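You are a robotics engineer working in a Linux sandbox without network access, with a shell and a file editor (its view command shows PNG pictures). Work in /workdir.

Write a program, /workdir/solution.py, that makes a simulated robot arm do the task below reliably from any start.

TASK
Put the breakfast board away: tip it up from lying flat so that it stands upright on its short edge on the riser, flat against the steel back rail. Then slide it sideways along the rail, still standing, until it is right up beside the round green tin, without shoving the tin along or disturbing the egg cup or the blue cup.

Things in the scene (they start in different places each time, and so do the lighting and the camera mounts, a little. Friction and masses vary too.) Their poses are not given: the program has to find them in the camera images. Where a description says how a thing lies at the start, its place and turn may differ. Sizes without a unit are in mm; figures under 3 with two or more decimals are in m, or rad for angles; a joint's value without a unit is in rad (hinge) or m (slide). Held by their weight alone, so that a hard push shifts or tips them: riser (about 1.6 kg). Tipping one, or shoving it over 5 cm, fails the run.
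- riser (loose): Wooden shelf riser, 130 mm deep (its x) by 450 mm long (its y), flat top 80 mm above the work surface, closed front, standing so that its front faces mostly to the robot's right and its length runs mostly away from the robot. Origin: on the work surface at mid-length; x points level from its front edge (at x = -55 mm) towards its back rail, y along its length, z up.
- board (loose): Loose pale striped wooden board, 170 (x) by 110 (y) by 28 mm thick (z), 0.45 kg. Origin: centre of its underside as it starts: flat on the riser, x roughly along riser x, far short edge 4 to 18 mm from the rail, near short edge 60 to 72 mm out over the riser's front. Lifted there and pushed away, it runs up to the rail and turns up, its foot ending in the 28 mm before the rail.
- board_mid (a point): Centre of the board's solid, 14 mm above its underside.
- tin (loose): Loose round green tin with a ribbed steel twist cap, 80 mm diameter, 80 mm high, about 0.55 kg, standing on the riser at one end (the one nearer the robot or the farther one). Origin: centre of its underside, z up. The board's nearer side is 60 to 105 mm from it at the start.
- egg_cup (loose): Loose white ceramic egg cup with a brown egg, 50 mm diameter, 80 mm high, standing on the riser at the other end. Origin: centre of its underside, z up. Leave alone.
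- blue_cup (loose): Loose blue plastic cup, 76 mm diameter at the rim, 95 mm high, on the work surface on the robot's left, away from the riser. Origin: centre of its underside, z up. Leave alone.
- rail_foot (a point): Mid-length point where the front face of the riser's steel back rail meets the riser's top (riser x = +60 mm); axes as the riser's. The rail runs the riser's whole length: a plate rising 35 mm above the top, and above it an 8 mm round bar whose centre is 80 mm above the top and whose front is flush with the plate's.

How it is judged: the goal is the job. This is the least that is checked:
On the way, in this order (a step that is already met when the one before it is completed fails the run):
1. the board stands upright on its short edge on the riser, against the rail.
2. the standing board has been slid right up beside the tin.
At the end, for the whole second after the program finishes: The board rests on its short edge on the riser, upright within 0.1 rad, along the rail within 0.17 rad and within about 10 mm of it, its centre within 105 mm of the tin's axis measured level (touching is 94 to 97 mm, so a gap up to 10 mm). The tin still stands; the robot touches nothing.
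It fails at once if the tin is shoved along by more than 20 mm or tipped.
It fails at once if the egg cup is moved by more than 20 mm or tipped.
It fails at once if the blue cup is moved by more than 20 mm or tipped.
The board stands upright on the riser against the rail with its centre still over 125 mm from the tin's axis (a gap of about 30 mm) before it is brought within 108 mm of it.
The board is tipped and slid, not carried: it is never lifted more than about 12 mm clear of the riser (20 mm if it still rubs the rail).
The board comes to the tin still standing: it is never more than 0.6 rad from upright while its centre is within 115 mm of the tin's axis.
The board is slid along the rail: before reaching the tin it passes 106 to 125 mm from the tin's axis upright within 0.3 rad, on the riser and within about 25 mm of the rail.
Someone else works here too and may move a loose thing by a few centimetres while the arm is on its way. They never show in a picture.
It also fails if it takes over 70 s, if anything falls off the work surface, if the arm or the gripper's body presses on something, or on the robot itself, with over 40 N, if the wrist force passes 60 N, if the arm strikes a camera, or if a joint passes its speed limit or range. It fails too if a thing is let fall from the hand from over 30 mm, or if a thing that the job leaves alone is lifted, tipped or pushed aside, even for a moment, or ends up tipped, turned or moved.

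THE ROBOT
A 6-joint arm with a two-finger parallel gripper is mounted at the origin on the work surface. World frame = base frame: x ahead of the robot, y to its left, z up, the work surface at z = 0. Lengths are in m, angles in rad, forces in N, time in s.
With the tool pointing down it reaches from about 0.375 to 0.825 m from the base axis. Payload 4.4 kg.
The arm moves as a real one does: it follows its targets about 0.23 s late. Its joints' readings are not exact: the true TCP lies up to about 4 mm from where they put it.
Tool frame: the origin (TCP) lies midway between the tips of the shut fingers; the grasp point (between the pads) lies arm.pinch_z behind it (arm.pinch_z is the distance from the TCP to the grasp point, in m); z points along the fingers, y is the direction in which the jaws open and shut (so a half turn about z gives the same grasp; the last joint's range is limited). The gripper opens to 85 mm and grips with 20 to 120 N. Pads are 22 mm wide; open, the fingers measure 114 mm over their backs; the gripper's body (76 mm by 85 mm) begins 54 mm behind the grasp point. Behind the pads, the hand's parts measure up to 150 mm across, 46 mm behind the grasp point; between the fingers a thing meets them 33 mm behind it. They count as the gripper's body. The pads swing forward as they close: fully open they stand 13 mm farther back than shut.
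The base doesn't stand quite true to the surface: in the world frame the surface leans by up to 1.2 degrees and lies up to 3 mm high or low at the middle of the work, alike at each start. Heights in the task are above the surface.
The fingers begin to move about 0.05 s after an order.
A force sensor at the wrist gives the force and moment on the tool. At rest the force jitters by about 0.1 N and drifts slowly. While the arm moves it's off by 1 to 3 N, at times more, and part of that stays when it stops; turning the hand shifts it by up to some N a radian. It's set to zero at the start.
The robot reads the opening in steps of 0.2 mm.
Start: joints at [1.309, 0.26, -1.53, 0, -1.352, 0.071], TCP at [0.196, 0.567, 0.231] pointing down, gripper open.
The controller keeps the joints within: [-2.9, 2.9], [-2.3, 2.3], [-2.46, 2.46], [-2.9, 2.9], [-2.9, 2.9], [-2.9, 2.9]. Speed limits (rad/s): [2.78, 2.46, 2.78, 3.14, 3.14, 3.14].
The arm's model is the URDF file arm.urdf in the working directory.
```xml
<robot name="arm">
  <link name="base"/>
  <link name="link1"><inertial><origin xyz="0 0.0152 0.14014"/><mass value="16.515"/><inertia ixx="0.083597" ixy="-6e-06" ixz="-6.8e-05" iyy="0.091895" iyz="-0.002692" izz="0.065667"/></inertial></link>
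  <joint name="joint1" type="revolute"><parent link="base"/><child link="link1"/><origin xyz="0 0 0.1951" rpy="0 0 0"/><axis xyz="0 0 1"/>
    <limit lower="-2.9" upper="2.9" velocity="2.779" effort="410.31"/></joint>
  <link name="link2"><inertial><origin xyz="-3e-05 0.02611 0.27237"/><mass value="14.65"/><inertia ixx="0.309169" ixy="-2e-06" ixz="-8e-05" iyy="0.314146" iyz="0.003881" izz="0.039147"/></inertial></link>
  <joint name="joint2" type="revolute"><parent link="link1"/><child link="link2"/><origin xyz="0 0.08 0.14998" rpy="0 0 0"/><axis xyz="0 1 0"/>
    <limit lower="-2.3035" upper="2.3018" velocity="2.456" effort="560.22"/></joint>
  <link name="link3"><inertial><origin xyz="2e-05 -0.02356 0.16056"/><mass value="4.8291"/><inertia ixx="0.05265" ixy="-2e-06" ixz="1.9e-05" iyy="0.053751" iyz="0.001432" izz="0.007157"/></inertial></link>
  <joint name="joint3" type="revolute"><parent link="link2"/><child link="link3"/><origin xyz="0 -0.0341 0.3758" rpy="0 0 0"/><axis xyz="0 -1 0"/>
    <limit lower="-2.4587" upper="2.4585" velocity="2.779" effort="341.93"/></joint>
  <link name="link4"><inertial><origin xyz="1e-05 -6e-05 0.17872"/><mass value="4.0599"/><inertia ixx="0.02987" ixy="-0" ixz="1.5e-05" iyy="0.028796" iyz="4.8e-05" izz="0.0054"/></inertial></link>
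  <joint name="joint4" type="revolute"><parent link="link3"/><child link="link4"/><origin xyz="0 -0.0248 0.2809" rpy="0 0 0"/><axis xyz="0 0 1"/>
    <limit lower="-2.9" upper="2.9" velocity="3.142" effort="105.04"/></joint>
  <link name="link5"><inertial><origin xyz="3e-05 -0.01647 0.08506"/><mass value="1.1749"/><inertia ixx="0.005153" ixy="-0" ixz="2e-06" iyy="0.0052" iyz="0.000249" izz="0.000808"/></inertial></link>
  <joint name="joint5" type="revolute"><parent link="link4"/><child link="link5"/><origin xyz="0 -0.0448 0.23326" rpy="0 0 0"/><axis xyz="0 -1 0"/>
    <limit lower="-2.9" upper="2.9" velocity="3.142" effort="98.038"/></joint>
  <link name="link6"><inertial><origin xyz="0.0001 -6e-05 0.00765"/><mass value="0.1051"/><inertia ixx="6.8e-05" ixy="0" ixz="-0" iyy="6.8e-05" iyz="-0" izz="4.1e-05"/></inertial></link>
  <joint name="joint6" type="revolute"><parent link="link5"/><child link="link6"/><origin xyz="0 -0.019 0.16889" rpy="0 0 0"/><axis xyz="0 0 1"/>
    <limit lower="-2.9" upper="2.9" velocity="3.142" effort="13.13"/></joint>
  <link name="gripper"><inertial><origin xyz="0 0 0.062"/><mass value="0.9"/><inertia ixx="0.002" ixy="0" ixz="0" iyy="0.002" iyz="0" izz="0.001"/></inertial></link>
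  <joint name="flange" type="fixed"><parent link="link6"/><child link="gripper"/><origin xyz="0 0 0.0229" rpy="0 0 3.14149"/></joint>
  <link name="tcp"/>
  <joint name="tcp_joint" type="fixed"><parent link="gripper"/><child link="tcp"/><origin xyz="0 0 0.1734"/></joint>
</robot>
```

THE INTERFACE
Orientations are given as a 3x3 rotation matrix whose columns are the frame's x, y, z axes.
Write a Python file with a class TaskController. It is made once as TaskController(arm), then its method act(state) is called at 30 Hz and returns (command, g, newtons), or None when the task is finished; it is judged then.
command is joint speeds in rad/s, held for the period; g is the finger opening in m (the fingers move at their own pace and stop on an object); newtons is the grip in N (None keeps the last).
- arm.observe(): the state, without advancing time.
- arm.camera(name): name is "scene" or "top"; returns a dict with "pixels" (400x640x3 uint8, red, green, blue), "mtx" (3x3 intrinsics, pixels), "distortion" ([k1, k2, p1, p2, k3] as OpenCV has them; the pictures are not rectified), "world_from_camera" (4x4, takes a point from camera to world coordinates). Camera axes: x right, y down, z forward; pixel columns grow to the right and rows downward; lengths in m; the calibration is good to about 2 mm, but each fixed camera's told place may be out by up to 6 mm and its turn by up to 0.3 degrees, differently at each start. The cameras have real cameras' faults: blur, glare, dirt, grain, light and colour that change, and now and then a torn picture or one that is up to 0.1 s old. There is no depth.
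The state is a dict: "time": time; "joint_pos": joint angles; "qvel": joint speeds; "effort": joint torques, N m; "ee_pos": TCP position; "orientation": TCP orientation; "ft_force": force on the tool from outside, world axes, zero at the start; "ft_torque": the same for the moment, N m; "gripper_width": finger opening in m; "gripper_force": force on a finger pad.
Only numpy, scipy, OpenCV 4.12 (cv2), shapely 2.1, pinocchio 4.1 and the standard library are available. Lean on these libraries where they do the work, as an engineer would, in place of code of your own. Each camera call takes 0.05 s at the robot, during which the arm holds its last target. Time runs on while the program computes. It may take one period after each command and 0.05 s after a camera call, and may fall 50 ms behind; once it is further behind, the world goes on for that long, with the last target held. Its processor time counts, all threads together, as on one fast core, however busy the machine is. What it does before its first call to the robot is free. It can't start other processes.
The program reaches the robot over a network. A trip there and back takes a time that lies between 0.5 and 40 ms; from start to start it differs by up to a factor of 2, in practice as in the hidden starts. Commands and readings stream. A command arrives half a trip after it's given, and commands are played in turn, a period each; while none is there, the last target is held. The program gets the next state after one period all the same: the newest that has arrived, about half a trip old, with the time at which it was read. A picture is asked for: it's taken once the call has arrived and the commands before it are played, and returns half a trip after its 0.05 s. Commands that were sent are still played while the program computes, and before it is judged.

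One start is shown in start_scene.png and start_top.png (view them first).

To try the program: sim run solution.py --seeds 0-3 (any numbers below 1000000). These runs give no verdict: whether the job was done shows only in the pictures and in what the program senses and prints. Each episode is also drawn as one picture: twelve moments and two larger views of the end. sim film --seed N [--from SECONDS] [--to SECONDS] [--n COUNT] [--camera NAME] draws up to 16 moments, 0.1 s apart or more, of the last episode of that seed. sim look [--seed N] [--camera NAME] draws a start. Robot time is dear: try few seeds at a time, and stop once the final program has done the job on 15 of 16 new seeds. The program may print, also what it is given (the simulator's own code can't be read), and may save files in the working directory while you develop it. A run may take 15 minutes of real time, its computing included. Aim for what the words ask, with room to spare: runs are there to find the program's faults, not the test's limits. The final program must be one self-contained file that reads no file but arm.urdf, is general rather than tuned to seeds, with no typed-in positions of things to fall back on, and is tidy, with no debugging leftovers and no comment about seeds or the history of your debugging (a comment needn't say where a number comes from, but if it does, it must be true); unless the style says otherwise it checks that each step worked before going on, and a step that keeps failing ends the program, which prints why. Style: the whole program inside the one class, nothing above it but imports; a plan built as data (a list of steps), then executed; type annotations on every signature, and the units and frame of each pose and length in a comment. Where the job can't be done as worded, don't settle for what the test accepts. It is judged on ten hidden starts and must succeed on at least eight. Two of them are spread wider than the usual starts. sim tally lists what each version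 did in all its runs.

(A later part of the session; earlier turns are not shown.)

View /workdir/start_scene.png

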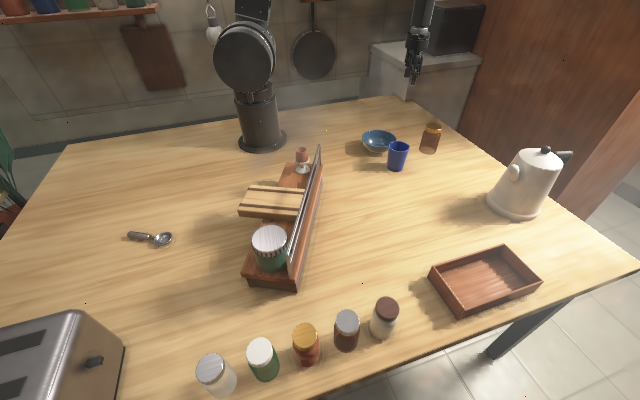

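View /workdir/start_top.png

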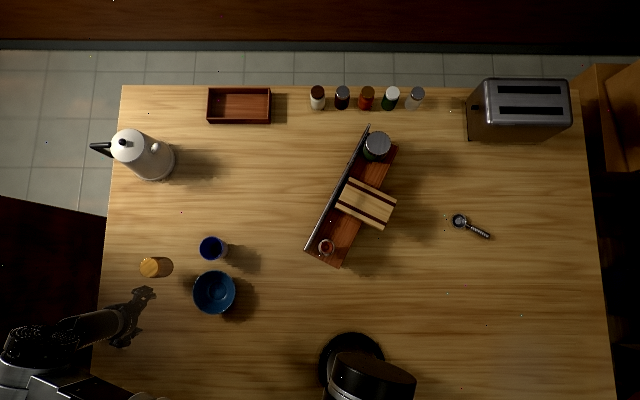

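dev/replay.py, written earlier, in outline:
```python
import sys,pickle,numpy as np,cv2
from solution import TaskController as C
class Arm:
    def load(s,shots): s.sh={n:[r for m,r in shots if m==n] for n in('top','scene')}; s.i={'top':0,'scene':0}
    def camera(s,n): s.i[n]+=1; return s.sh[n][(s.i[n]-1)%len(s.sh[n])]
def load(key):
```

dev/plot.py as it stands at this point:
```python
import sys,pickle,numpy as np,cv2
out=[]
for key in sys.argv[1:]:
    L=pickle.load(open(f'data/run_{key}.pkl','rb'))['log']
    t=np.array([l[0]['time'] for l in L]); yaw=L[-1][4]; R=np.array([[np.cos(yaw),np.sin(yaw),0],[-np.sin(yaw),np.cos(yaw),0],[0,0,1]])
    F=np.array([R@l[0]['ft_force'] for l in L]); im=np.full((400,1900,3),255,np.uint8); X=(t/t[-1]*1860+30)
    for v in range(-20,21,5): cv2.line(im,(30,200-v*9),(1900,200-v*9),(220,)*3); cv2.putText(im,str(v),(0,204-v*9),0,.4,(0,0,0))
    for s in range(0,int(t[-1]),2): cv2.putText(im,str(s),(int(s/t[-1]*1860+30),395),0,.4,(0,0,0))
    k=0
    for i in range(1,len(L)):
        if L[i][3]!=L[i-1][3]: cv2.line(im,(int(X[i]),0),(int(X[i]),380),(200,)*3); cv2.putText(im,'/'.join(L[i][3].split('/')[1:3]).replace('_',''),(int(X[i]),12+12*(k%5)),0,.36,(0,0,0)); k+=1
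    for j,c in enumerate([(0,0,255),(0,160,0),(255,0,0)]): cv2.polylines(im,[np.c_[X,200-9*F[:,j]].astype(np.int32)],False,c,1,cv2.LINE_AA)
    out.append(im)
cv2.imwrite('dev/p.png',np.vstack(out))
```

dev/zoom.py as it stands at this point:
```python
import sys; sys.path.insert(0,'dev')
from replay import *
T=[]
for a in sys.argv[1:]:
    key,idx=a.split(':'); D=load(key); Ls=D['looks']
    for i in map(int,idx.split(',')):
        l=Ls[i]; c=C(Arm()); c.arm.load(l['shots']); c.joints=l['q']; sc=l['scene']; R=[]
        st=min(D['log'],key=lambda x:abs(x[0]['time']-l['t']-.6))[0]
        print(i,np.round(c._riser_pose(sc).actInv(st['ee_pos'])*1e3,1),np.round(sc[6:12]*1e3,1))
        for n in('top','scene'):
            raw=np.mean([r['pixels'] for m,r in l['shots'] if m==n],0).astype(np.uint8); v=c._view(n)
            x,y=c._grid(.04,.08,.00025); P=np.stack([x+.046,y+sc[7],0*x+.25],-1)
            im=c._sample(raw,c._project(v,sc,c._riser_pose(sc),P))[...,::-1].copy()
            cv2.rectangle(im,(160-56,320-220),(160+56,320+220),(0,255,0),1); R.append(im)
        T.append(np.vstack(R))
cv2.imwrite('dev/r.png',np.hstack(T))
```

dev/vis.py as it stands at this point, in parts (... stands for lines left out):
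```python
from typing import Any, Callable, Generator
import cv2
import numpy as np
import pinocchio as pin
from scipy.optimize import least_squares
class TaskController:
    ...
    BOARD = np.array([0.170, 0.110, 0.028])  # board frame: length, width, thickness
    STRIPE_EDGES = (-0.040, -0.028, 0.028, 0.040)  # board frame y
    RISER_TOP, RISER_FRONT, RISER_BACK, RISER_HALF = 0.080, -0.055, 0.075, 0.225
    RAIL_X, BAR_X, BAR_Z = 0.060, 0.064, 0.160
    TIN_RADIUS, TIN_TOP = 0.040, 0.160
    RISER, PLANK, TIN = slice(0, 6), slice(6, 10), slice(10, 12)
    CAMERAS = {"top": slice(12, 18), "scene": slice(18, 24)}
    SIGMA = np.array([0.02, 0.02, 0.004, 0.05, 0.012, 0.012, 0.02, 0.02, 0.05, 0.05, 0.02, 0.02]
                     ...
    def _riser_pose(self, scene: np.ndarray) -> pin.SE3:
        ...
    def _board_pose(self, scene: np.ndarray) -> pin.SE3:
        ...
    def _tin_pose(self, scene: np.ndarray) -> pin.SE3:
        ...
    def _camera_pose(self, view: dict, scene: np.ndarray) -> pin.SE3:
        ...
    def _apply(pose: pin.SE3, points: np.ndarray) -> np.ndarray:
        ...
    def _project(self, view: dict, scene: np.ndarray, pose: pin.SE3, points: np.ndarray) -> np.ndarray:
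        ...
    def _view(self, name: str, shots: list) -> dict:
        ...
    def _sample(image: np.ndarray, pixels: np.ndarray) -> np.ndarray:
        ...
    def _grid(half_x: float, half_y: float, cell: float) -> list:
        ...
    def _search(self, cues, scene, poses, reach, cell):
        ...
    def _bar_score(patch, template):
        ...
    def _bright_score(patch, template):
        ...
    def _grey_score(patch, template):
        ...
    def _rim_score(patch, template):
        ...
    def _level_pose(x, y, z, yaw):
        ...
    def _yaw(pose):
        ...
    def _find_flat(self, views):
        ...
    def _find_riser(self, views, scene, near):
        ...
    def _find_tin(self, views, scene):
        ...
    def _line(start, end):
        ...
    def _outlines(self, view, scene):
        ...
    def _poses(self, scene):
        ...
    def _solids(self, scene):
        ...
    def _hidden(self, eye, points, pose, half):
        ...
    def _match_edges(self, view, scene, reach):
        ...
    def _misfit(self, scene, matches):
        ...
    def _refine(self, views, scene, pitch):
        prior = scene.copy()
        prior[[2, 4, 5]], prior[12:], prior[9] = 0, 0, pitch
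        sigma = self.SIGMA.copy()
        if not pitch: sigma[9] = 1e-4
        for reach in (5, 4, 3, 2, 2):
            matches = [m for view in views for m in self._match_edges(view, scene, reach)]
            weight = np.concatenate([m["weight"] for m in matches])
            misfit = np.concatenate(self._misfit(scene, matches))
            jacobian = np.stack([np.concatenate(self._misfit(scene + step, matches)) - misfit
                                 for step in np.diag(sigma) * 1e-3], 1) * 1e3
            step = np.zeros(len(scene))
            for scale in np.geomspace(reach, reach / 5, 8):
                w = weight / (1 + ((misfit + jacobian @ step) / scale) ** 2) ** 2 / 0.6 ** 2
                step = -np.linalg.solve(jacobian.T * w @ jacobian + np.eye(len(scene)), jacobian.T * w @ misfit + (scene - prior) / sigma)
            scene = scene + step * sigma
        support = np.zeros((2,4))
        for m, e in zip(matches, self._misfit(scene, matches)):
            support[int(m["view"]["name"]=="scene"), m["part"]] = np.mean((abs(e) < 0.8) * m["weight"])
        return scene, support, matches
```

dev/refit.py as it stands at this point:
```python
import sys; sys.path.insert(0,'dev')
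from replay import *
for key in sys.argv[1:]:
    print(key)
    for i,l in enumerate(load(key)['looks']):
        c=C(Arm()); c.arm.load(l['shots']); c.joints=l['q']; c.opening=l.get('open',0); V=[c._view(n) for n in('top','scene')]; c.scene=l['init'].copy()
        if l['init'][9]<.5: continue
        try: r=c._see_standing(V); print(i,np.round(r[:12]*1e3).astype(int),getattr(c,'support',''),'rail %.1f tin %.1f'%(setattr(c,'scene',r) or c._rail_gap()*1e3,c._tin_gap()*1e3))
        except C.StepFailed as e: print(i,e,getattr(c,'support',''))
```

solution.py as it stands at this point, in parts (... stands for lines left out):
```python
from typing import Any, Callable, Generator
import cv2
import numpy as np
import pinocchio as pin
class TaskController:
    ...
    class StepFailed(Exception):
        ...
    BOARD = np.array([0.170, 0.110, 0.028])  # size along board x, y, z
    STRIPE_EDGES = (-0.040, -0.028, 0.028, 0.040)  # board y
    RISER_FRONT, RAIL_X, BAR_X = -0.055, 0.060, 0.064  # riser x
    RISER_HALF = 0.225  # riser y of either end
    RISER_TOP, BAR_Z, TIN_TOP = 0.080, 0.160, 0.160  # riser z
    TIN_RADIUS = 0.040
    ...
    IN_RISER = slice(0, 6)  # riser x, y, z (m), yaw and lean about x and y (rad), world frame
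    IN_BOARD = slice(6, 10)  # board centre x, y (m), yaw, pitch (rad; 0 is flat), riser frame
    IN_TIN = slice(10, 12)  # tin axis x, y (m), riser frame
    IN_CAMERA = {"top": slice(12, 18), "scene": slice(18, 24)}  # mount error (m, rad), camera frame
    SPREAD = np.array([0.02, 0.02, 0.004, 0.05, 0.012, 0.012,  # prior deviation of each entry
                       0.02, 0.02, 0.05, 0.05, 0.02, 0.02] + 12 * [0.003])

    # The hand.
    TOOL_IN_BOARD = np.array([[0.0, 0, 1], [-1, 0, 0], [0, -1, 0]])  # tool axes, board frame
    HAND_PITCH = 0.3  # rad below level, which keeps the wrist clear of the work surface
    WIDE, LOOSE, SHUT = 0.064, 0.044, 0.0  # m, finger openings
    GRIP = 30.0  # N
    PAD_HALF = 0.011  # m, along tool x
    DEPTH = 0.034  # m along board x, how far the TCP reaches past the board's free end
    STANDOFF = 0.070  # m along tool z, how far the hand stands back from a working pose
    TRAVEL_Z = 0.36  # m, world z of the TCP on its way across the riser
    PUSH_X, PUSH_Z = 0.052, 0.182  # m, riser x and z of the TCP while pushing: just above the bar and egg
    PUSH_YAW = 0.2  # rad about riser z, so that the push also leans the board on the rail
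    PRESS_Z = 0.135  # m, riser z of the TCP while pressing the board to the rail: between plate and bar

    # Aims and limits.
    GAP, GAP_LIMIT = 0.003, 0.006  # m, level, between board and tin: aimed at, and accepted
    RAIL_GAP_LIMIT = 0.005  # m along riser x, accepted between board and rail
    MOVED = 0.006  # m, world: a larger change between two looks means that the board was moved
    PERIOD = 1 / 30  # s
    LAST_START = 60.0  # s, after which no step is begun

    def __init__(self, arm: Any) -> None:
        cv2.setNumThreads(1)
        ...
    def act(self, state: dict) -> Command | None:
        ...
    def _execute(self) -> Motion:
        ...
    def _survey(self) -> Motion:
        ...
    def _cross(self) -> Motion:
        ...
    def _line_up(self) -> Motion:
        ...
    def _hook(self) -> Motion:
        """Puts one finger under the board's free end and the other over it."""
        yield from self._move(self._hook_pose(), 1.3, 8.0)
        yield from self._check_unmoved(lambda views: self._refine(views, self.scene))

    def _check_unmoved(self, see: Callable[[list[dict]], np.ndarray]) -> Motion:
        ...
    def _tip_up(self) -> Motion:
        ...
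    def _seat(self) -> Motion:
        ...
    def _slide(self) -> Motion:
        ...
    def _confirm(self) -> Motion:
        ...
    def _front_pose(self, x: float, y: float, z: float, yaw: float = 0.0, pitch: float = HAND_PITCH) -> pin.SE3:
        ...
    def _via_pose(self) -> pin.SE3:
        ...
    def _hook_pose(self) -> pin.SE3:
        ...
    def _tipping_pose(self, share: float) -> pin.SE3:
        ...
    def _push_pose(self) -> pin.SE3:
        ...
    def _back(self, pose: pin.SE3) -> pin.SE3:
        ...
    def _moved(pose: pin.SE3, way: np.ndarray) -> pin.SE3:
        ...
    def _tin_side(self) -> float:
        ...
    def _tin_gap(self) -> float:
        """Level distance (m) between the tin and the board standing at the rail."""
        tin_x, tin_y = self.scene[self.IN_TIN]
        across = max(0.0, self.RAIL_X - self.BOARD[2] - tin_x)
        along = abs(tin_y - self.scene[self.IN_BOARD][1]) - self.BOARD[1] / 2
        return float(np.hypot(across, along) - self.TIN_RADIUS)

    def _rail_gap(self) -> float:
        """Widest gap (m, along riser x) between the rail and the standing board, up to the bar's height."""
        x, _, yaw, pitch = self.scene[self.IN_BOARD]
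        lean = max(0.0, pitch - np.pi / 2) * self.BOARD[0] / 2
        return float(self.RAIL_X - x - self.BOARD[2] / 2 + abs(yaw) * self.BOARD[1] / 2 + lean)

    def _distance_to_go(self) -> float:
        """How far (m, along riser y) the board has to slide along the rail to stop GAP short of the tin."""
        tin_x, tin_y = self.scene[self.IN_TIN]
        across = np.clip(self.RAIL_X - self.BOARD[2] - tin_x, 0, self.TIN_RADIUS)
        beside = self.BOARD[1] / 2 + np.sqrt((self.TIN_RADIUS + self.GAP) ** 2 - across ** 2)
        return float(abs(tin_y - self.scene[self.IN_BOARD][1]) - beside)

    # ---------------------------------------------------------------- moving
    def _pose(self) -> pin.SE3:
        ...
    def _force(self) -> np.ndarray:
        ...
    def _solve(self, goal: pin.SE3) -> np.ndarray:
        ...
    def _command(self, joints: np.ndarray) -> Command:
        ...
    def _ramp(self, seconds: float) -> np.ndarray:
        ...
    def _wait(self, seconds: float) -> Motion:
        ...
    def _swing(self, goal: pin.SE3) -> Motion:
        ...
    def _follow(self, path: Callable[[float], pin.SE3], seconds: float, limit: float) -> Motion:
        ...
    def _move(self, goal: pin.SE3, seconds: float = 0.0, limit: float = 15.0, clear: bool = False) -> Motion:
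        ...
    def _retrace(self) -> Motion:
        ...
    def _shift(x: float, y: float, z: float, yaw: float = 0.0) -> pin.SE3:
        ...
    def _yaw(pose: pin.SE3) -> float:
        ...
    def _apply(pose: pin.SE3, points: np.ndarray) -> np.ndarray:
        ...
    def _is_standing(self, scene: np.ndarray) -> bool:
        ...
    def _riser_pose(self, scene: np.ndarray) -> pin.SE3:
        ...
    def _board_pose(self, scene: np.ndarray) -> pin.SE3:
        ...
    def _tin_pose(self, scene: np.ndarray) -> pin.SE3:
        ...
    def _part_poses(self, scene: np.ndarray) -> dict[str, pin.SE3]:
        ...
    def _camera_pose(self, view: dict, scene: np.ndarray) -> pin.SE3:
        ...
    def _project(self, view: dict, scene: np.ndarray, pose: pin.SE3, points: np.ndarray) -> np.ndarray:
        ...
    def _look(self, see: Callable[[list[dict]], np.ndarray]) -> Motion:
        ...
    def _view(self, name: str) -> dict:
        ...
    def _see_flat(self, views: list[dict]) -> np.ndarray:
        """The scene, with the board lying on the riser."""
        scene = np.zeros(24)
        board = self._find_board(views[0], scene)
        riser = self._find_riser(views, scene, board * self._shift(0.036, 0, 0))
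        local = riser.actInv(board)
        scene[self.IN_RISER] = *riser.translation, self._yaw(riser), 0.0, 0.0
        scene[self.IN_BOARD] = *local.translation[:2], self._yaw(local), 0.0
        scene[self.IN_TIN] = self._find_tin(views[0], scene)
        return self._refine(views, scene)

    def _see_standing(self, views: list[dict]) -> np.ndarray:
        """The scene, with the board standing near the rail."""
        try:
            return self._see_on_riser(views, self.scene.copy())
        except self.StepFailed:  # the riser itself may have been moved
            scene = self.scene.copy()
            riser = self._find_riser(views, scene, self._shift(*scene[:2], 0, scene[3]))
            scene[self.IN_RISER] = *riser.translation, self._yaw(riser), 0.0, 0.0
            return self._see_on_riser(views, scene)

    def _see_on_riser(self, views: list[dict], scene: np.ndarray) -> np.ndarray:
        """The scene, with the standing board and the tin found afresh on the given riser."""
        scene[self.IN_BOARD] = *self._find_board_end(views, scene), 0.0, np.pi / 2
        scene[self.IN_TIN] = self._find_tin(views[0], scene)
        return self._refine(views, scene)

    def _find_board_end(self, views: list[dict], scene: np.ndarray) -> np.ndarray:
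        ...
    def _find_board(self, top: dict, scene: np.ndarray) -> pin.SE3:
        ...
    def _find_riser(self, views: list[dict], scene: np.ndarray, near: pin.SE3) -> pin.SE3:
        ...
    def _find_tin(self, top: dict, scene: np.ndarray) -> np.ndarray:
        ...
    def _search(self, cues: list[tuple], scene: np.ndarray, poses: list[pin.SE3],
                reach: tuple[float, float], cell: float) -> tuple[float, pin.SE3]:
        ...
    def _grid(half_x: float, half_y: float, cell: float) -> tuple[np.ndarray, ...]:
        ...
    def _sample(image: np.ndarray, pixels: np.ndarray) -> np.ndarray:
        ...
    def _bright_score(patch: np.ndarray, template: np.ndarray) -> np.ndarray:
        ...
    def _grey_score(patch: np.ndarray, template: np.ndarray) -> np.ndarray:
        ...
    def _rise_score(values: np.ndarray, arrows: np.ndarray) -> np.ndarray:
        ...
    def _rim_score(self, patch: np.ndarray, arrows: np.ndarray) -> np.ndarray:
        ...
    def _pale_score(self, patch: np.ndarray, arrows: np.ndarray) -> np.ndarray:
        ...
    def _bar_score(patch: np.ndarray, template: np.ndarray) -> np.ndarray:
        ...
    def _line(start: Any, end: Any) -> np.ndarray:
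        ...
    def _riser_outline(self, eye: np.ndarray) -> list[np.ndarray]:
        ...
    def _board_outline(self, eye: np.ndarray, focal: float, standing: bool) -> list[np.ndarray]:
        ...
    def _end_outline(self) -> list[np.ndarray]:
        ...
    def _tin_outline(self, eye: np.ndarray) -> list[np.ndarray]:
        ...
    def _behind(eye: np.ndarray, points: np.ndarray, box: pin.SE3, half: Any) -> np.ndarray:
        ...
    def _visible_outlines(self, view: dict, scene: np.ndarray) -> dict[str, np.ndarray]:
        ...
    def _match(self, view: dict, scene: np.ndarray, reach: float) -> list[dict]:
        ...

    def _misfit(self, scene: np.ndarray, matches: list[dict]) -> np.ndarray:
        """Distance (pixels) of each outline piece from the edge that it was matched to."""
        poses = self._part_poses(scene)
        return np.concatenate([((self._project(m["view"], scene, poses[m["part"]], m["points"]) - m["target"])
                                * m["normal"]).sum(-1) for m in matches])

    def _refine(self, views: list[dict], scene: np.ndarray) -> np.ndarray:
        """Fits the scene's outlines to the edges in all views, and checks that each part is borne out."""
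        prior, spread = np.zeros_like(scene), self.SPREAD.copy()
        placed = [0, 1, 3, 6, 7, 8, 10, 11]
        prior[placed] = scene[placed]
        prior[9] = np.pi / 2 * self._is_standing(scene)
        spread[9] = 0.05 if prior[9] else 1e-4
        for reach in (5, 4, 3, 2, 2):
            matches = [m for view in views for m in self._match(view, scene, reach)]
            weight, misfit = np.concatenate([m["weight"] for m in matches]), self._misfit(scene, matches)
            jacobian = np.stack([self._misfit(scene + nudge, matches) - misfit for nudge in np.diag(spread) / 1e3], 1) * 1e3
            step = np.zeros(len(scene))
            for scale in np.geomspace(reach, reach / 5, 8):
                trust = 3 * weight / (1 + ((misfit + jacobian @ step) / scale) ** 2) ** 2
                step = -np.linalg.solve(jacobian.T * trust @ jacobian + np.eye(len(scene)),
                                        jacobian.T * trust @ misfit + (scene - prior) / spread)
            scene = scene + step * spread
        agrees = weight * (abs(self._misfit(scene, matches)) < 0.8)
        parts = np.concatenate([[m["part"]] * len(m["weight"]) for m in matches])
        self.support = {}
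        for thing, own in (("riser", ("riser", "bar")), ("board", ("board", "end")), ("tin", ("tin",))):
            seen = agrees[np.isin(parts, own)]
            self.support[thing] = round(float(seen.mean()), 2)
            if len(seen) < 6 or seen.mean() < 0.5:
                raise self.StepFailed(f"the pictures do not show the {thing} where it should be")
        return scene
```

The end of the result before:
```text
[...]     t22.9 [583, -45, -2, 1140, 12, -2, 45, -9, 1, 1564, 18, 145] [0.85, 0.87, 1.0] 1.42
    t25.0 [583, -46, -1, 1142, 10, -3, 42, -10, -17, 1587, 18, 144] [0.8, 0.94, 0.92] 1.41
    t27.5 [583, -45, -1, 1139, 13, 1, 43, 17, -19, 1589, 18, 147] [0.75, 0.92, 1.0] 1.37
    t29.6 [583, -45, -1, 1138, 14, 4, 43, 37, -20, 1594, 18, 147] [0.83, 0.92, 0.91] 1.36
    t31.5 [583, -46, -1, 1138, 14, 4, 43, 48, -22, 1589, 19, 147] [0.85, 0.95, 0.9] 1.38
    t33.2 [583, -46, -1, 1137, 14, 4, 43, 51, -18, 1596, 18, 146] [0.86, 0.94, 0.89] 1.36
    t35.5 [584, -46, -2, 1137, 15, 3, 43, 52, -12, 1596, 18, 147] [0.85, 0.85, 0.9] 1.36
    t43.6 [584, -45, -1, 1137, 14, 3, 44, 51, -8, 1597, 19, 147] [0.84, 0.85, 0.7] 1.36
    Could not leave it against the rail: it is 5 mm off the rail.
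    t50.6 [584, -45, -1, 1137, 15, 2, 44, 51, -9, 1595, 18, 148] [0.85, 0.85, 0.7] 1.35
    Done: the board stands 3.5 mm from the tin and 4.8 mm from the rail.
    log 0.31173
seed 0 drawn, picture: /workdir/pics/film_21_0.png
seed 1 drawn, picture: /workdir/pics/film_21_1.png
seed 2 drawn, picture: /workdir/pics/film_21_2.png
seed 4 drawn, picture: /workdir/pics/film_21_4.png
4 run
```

```bash
cd /workdir; python3 - <<'E'
s=open('solution.py').read()
def rep(a,b):
    global s
    assert a in s,a
    s=s.replace(a,b)
a=s.index("    SPREAD = "); b=s.index("\n    # The hand.")
s=s[:a]+'''    # How far each entry may stray from its first guess (one deviation): in a scene that is found
    # from scratch, and in one whose surface and camera mounts are known from an earlier look.
    NEW = np.array([0.02, 0.02, 0.004, 0.05, 0.012, 0.012, 0.02, 0.02, 0.05, 1e-4, 0.02, 0.02] + 12 * [0.003])
    KNOWN = np.array([0.003, 0.003, 0.0005, 0.005, 0.001, 0.001, 0.02, 0.02, 0.05, 1e-4, 0.02, 0.02] + 12 * [0.0003])
'''+s[b:]
a=s.index("        prior, spread = np.zeros_like"); b=s.index("        for reach in (5")
s=s[:a]+"        prior = scene\n"+s[b:]
rep("def _refine(self, views: list[dict], scene: np.ndarray)","def _refine(self, views: list[dict], scene: np.ndarray, spread: np.ndarray)")
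rep("self._refine(views, self.scene))","self._refine(views, self.scene, self.KNOWN))")
rep('''        return self._refine(views, scene)

    def _see_standing''','''        return self._refine(views, scene, self.NEW)

    def _see_standing''')
rep("return self._refine(views, scene)","return self._refine(views, scene, spread)")
rep("def _see_on_riser(self, views: list[dict], scene: np.ndarray)","def _see_on_riser(self, views: list[dict], scene: np.ndarray, spread: np.ndarray)")
rep("self._see_on_riser(views, self.scene.copy())","self._see_on_riser(views, self.scene.copy(), self.KNOWN)")
rep("self._see_on_riser(views, scene)","self._see_on_riser(views, scene, self.NEW)")
a=s.index("    def _rail_gap"); b=s.index("    def _distance_to_go")
s=s[:a]+'''    def _rail_gap(self) -> float:
        """How far (m, along riser x) the standing board's worst corner is from flush with the rail.

        The board is seen mostly by its upper end, so a lean counts too.
        """
        x, _, yaw, _ = self.scene[self.IN_BOARD]
        return float(abs(self.RAIL_X - x - self.BOARD[2] / 2) + abs(yaw) * self.BOARD[1] / 2)

'''+s[b:]
rep("RAIL_GAP_LIMIT = 0.005","RAIL_GAP_LIMIT = 0.006")
open('solution.py','w').write(s)
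E
cat > dev/refit.py <<'E'
import sys; sys.path.insert(0,'dev')
from replay import *
for key in sys.argv[1:]:
    print(key); D=load(key); c=C(Arm())
    for i,l in enumerate(D['looks']):
        c.arm.load(l['shots']); c.joints=l['q']; c.opening=l.get('open',0); V=[c._view(n) for n in('top','scene')]
        try:
            if l['init'][9]<.5: c.scene=c._see_flat(V) if i<2 else c._refine(V,c.scene,c.KNOWN); continue
            r=c.scene=c._see_standing(V); st=min(D['log'],key=lambda x:abs(x[0]['time']-l['t']-.6))[0]; e=c._riser_pose(r).actInv(st['ee_pos'])*1e3
            print(i,np.round(r[:12]*1e3,1)[[0,1,3,6,7,8,10,11]].tolist(),list(getattr(c,'support',{}).values()),'rail %.1f tin %.1f'%(c._rail_gap()*1e3,c._tin_gap()*1e3),'ee',e.round(1),'off %.1f'%(e[1]-r[7]*1e3))
        except C.StepFailed as e: print(i,e,getattr(c,'support',''))
E
python3 dev/refit.py 0.33511 0.32832 0.31069 0.32208 0.31173; python3 dev/plot.py 0.32832 0.31069 0.32208 0.31173
```

View /workdir/dev/p.png

```text
0.33511
3 [482.8, 60.6, 1361.3, 43.9, -5.8, 6.1, 5.2, -149.2] [0.96, 0.87, 0.92] rail 2.4 tin 52.4 ee [-13.8  67.5 202.5] off 73.3
4 [482.7, 60.6, 1360.8, 43.9, -5.9, 9.5, 5.3, -149.3] [0.93, 0.84, 0.92] rail 2.6 tin 52.4 ee [ 52.  77. 183.] off 82.9
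5 [482.9, 60.5, 1360.8, 44.3, -18.6, 20.9, 5.1, -148.8] [0.98, 0.8, 0.96] rail 2.8 tin 39.9 ee [ 53.1  49.4 182.9] off 67.9
6 [482.9, 60.5, 1361.5, 45.5, -40.0, -0.7, 5.4, -149.0] [0.96, 0.79, 0.88] rail 0.5 tin 20.2 ee [ 53.7  28.  182.6] off 68.0
7 [483.0, 60.5, 1361.5, 45.5, -56.8, 3.3, 5.0, -148.7] [0.89, 0.82, 0.96] rail 0.7 tin 5.7 ee [ 54.   11.1 182.3] off 67.9
8 [482.9, 60.4, 1362.1, 45.7, -61.3, 0.3, 5.3, -148.4] [0.9, 0.75, 0.91] rail 0.3 tin 1.8 ee [ 54.4   6.6 182.4] off 67.8
9 [482.8, 60.5, 1362.0, 45.2, -61.7, 7.5, 5.1, -148.7] [0.94, 0.84, 0.96] rail 1.3 tin 1.8 ee [-11.1   5.2 203.1] off 66.9
0.32832
3 [535.3, 9.3, 1103.2, 44.7, 17.7, -1.7, 10.5, -165.8] [0.89, 0.8, 0.91] rail 1.4 tin 90.3 ee [-13.9  82.2 203.3] off 64.5
4 [535.3, 9.3, 1103.6, 44.5, 17.6, 1.9, 10.7, -165.6] [0.9, 0.83, 0.96] rail 1.6 tin 90.0 ee [ 52.1  98.9 182.8] off 81.3
5 [535.2, 9.3, 1103.9, 45.1, -9.9, 3.0, 10.5, -165.7] [0.89, 0.93, 0.87] rail 1.1 tin 63.0 ee [ 52.7  54.3 183.3] off 64.2
6 [534.7, 9.5, 1104.7, 45.4, -42.2, 2.5, 10.6, -166.2] [0.93, 0.91, 0.96] rail 0.7 tin 32.2 ee [ 53.   21.9 183. ] off 64.2
7 [535.0, 9.4, 1105.7, 44.9, -61.9, 2.5, 11.1, -165.3] [0.94, 0.81, 0.9] rail 1.2 tin 12.7 ee [ 53.2   2.3 183.1] off 64.2
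8 [535.3, 9.2, 1105.3, 45.2, -66.2, 1.9, 11.3, -165.1] [0.92, 0.87, 0.9] rail 0.9 tin 8.5 ee [ 53.5  -1.8 183.3] off 64.4
9 [535.1, 9.5, 1105.0, 44.8, -71.9, 10.9, 11.1, -165.5] [0.92, 0.96, 0.89] rail 1.8 tin 4.0 ee [ 53.4  -7.8 183.1] off 64.1
10 [535.3, 9.3, 1104.8, 45.2, -71.8, 4.1, 11.3, -164.9] [0.93, 0.98, 0.9] rail 1.0 tin 3.4 ee [-12.4  -8.5 203.3] off 63.3
0.31069
3 [612.9, 157.5, 1528.7, 41.3, -3.3, 0.1, 2.6, 153.4] [0.91, 0.77, 1.0] rail 4.7 tin 65.9 ee [-13.4 -72.1 203.1] off -68.7
4 [613.0, 157.2, 1529.6, 41.5, -4.5, -3.9, 3.3, 153.8] [0.92, 0.77, 1.0] rail 4.7 tin 67.2 ee [ 52.3 -86.2 183.1] off -81.7
5 [612.8, 157.3, 1528.9, 43.6, 30.3, -28.6, 3.3, 154.0] [0.89, 0.8, 1.0] rail 4.0 tin 34.4 ee [ 52.7 -52.  183.8] off -82.3
6 [612.9, 157.3, 1528.9, 43.3, 49.7, -29.7, 3.2, 154.1] [0.91, 0.79, 1.0] rail 4.3 tin 17.2 ee [ 52.8 -31.8 183.7] off -81.5
7 [612.7, 157.3, 1528.9, 43.7, 63.3, -36.2, 3.7, 154.0] [0.9, 0.67, 1.0] rail 4.3 tin 5.6 ee [ 52.8 -19.1 183.5] off -82.4
8 [612.7, 157.3, 1528.7, 43.3, 68.2, -30.0, 3.8, 153.6] [0.91, 0.74, 0.91] rail 4.4 tin 1.4 ee [ 52.8 -13.5 183.6] off -81.7
9 [612.7, 157.5, 1528.3, 43.2, 68.0, -32.1, 4.1, 154.8] [0.91, 0.71, 0.82] rail 4.6 tin 2.2 ee [-12.6 -11.8 204.7] off -79.9
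0.32208
3 [494.1, -101.5, 1140.1, 43.9, 1.8, 2.8, 13.7, -176.4] [0.99, 0.72, 0.73] rail 2.3 tin 84.5 ee [-13.2  75.2 203.4] off 73.4
4 [494.1, -101.6, 1140.6, 43.8, 2.0, 3.9, 13.6, -176.3] [0.99, 0.71, 0.77] rail 2.4 tin 84.6 ee [ 52.3  83.8 182.5] off 81.9
5 [494.1, -101.5, 1140.8, 47.3, -26.9, -39.1, 14.2, -175.9] [0.96, 0.74, 0.72] rail 3.5 tin 55.7 ee [ 52.7  41.8 182.5] off 68.7
6 [494.0, -101.5, 1141.0, 47.8, -53.5, -49.6, 14.2, -175.6] [0.94, 0.79, 0.75] rail 4.5 tin 29.3 ee [ 52.9  15.3 182.3] off 68.8
7 [494.6, -102.0, 1141.0, 45.4, -73.2, 10.9, 14.5, -174.5] [0.94, 0.76, 0.78] rail 1.2 tin 9.4 ee [ 53.3  -4.  182.2] off 69.3
8 [494.7, -102.2, 1140.6, 49.0, -77.2, -53.2, 14.7, -174.2] [0.91, 0.75, 0.88] rail 6.0 tin 5.4 ee [ 53.6  -8.  182.3] off 69.3
9 [494.8, -102.3, 1139.9, 49.0, -78.8, -59.6, 15.0, -173.8] [0.91, 0.74, 0.88] rail 6.3 tin 3.5 ee [ 53.6  -9.7 182.5] off 69.0
10 [494.8, -102.4, 1140.6, 45.5, -80.9, 8.0, 14.7, -173.5] [0.92, 0.8, 0.93] rail 0.9 tin 1.4 ee [ 53.9 -11.8 182.6] off 69.1
11 [494.8, -102.2, 1141.0, 45.7, -81.2, 9.1, 13.9, -174.3] [0.98, 0.83, 0.94] rail 0.8 tin 2.2 ee [-12.  -13.  203.3] off 68.2
0.31173
3 [584.6, -46.0, 1137.3, 44.7, -6.3, 3.5, 18.2, 146.4] [0.85, 0.87, 1.0] rail 1.4 tin 58.6 ee [-13.8 -73.8 202.9] off -67.5
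4 [584.5, -46.0, 1137.9, 44.6, -7.1, -1.7, 18.3, 146.3] [0.82, 0.9, 1.0] rail 1.5 tin 59.4 ee [ 52.2 -89.6 183.1] off -82.5
5 [584.5, -46.1, 1137.9, 44.5, 18.3, -13.5, 18.3, 147.6] [0.81, 0.9, 1.0] rail 2.3 tin 35.5 ee [ 52.5 -60.3 182.7] off -78.6
6 [584.3, -45.8, 1137.8, 45.2, 39.4, -6.6, 18.5, 146.4] [0.87, 0.84, 0.82] rail 1.2 tin 13.8 ee [ 52.5 -40.7 182.5] off -80.1
7 [584.4, -45.9, 1137.6, 44.9, 47.3, -15.5, 18.5, 146.9] [0.88, 0.96, 0.8] rail 1.9 tin 6.6 ee [ 52.4 -32.  182.2] off -79.3
8 [584.3, -45.8, 1138.0, 44.8, 50.6, -24.3, 18.4, 146.6] [0.88, 0.93, 0.89] rail 2.6 tin 3.2 ee [ 52.4 -28.8 182.5] off -79.3
9 [584.1, -45.8, 1137.4, 45.1, 51.2, -12.7, 18.2, 146.0] [0.86, 0.81, 0.9] rail 1.6 tin 2.1 ee [-12.9 -27.9 203.2] off -79.1
10 [584.4, -45.5, 1137.0, 45.6, 51.5, -5.9, 18.3, 147.4] [0.85, 0.8, 0.7] rail 0.7 tin 3.1 ee [-38.4  51.5 135.1] off 0.0
11 [584.5, -45.5, 1137.0, 45.6, 51.1, -6.3, 17.9, 148.9] [0.85, 0.89, 0.64] rail 0.7 tin 5.0 ee [-38.2  51.8 135.6] off 0.6
```

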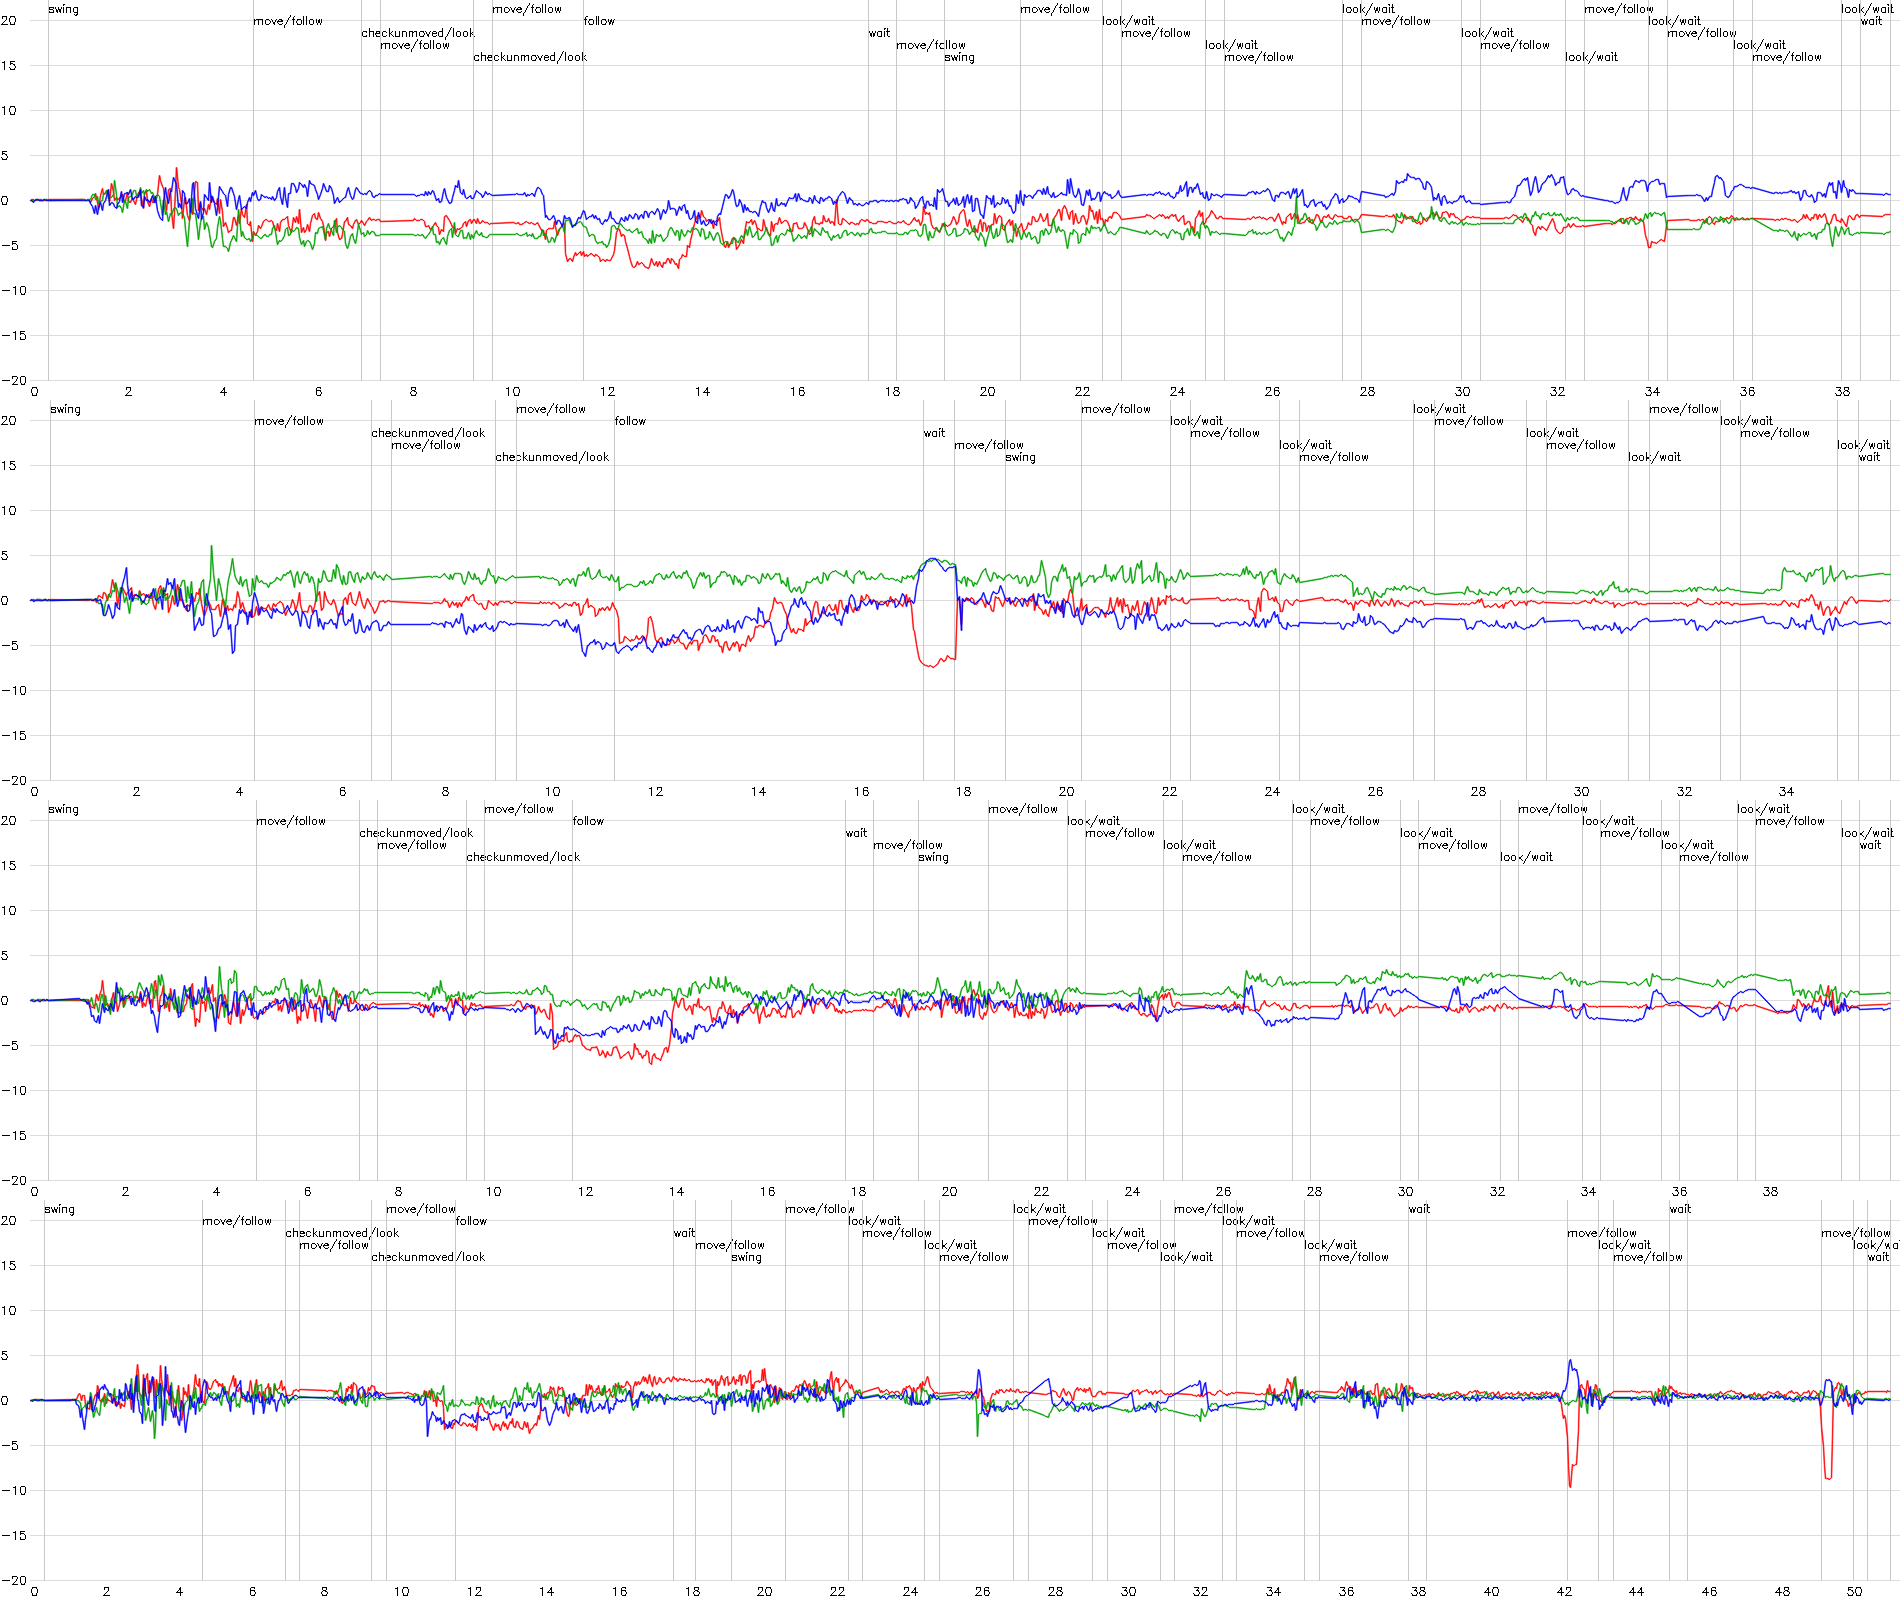

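```bash
cd /workdir; python3 dev/zoom.py 0.32208:5,9,11 0.31069:3,7,9
```

View /workdir/dev/r.png

```text
5 [ 51.8  42.2 181.3] [  47.9  -28.4  -22.3 1550.6   13.5 -175.1]
9 [ 51.9  -5.1 181.5] [  44.8  -75.9    7.3 1570.2   14.  -171.9]
11 [-13.5  -9.  201.9] [  44.8  -78.2    9.9 1569.5   14.6 -171.1]
3 [-13.7 -74.2 201.2] [ 4.1500e+01 -4.9000e+00 -6.0000e-01  1.5473e+03  1.7000e+00  1.5200e+02]
7 [ 52.4 -19.1 182.9] [  43.8   62.   -32.4 1552.4    3.   154.5]
9 [-13.4 -12.6 203.6] [  43.6   67.3  -24.4 1550.2    3.1  154.5]
```

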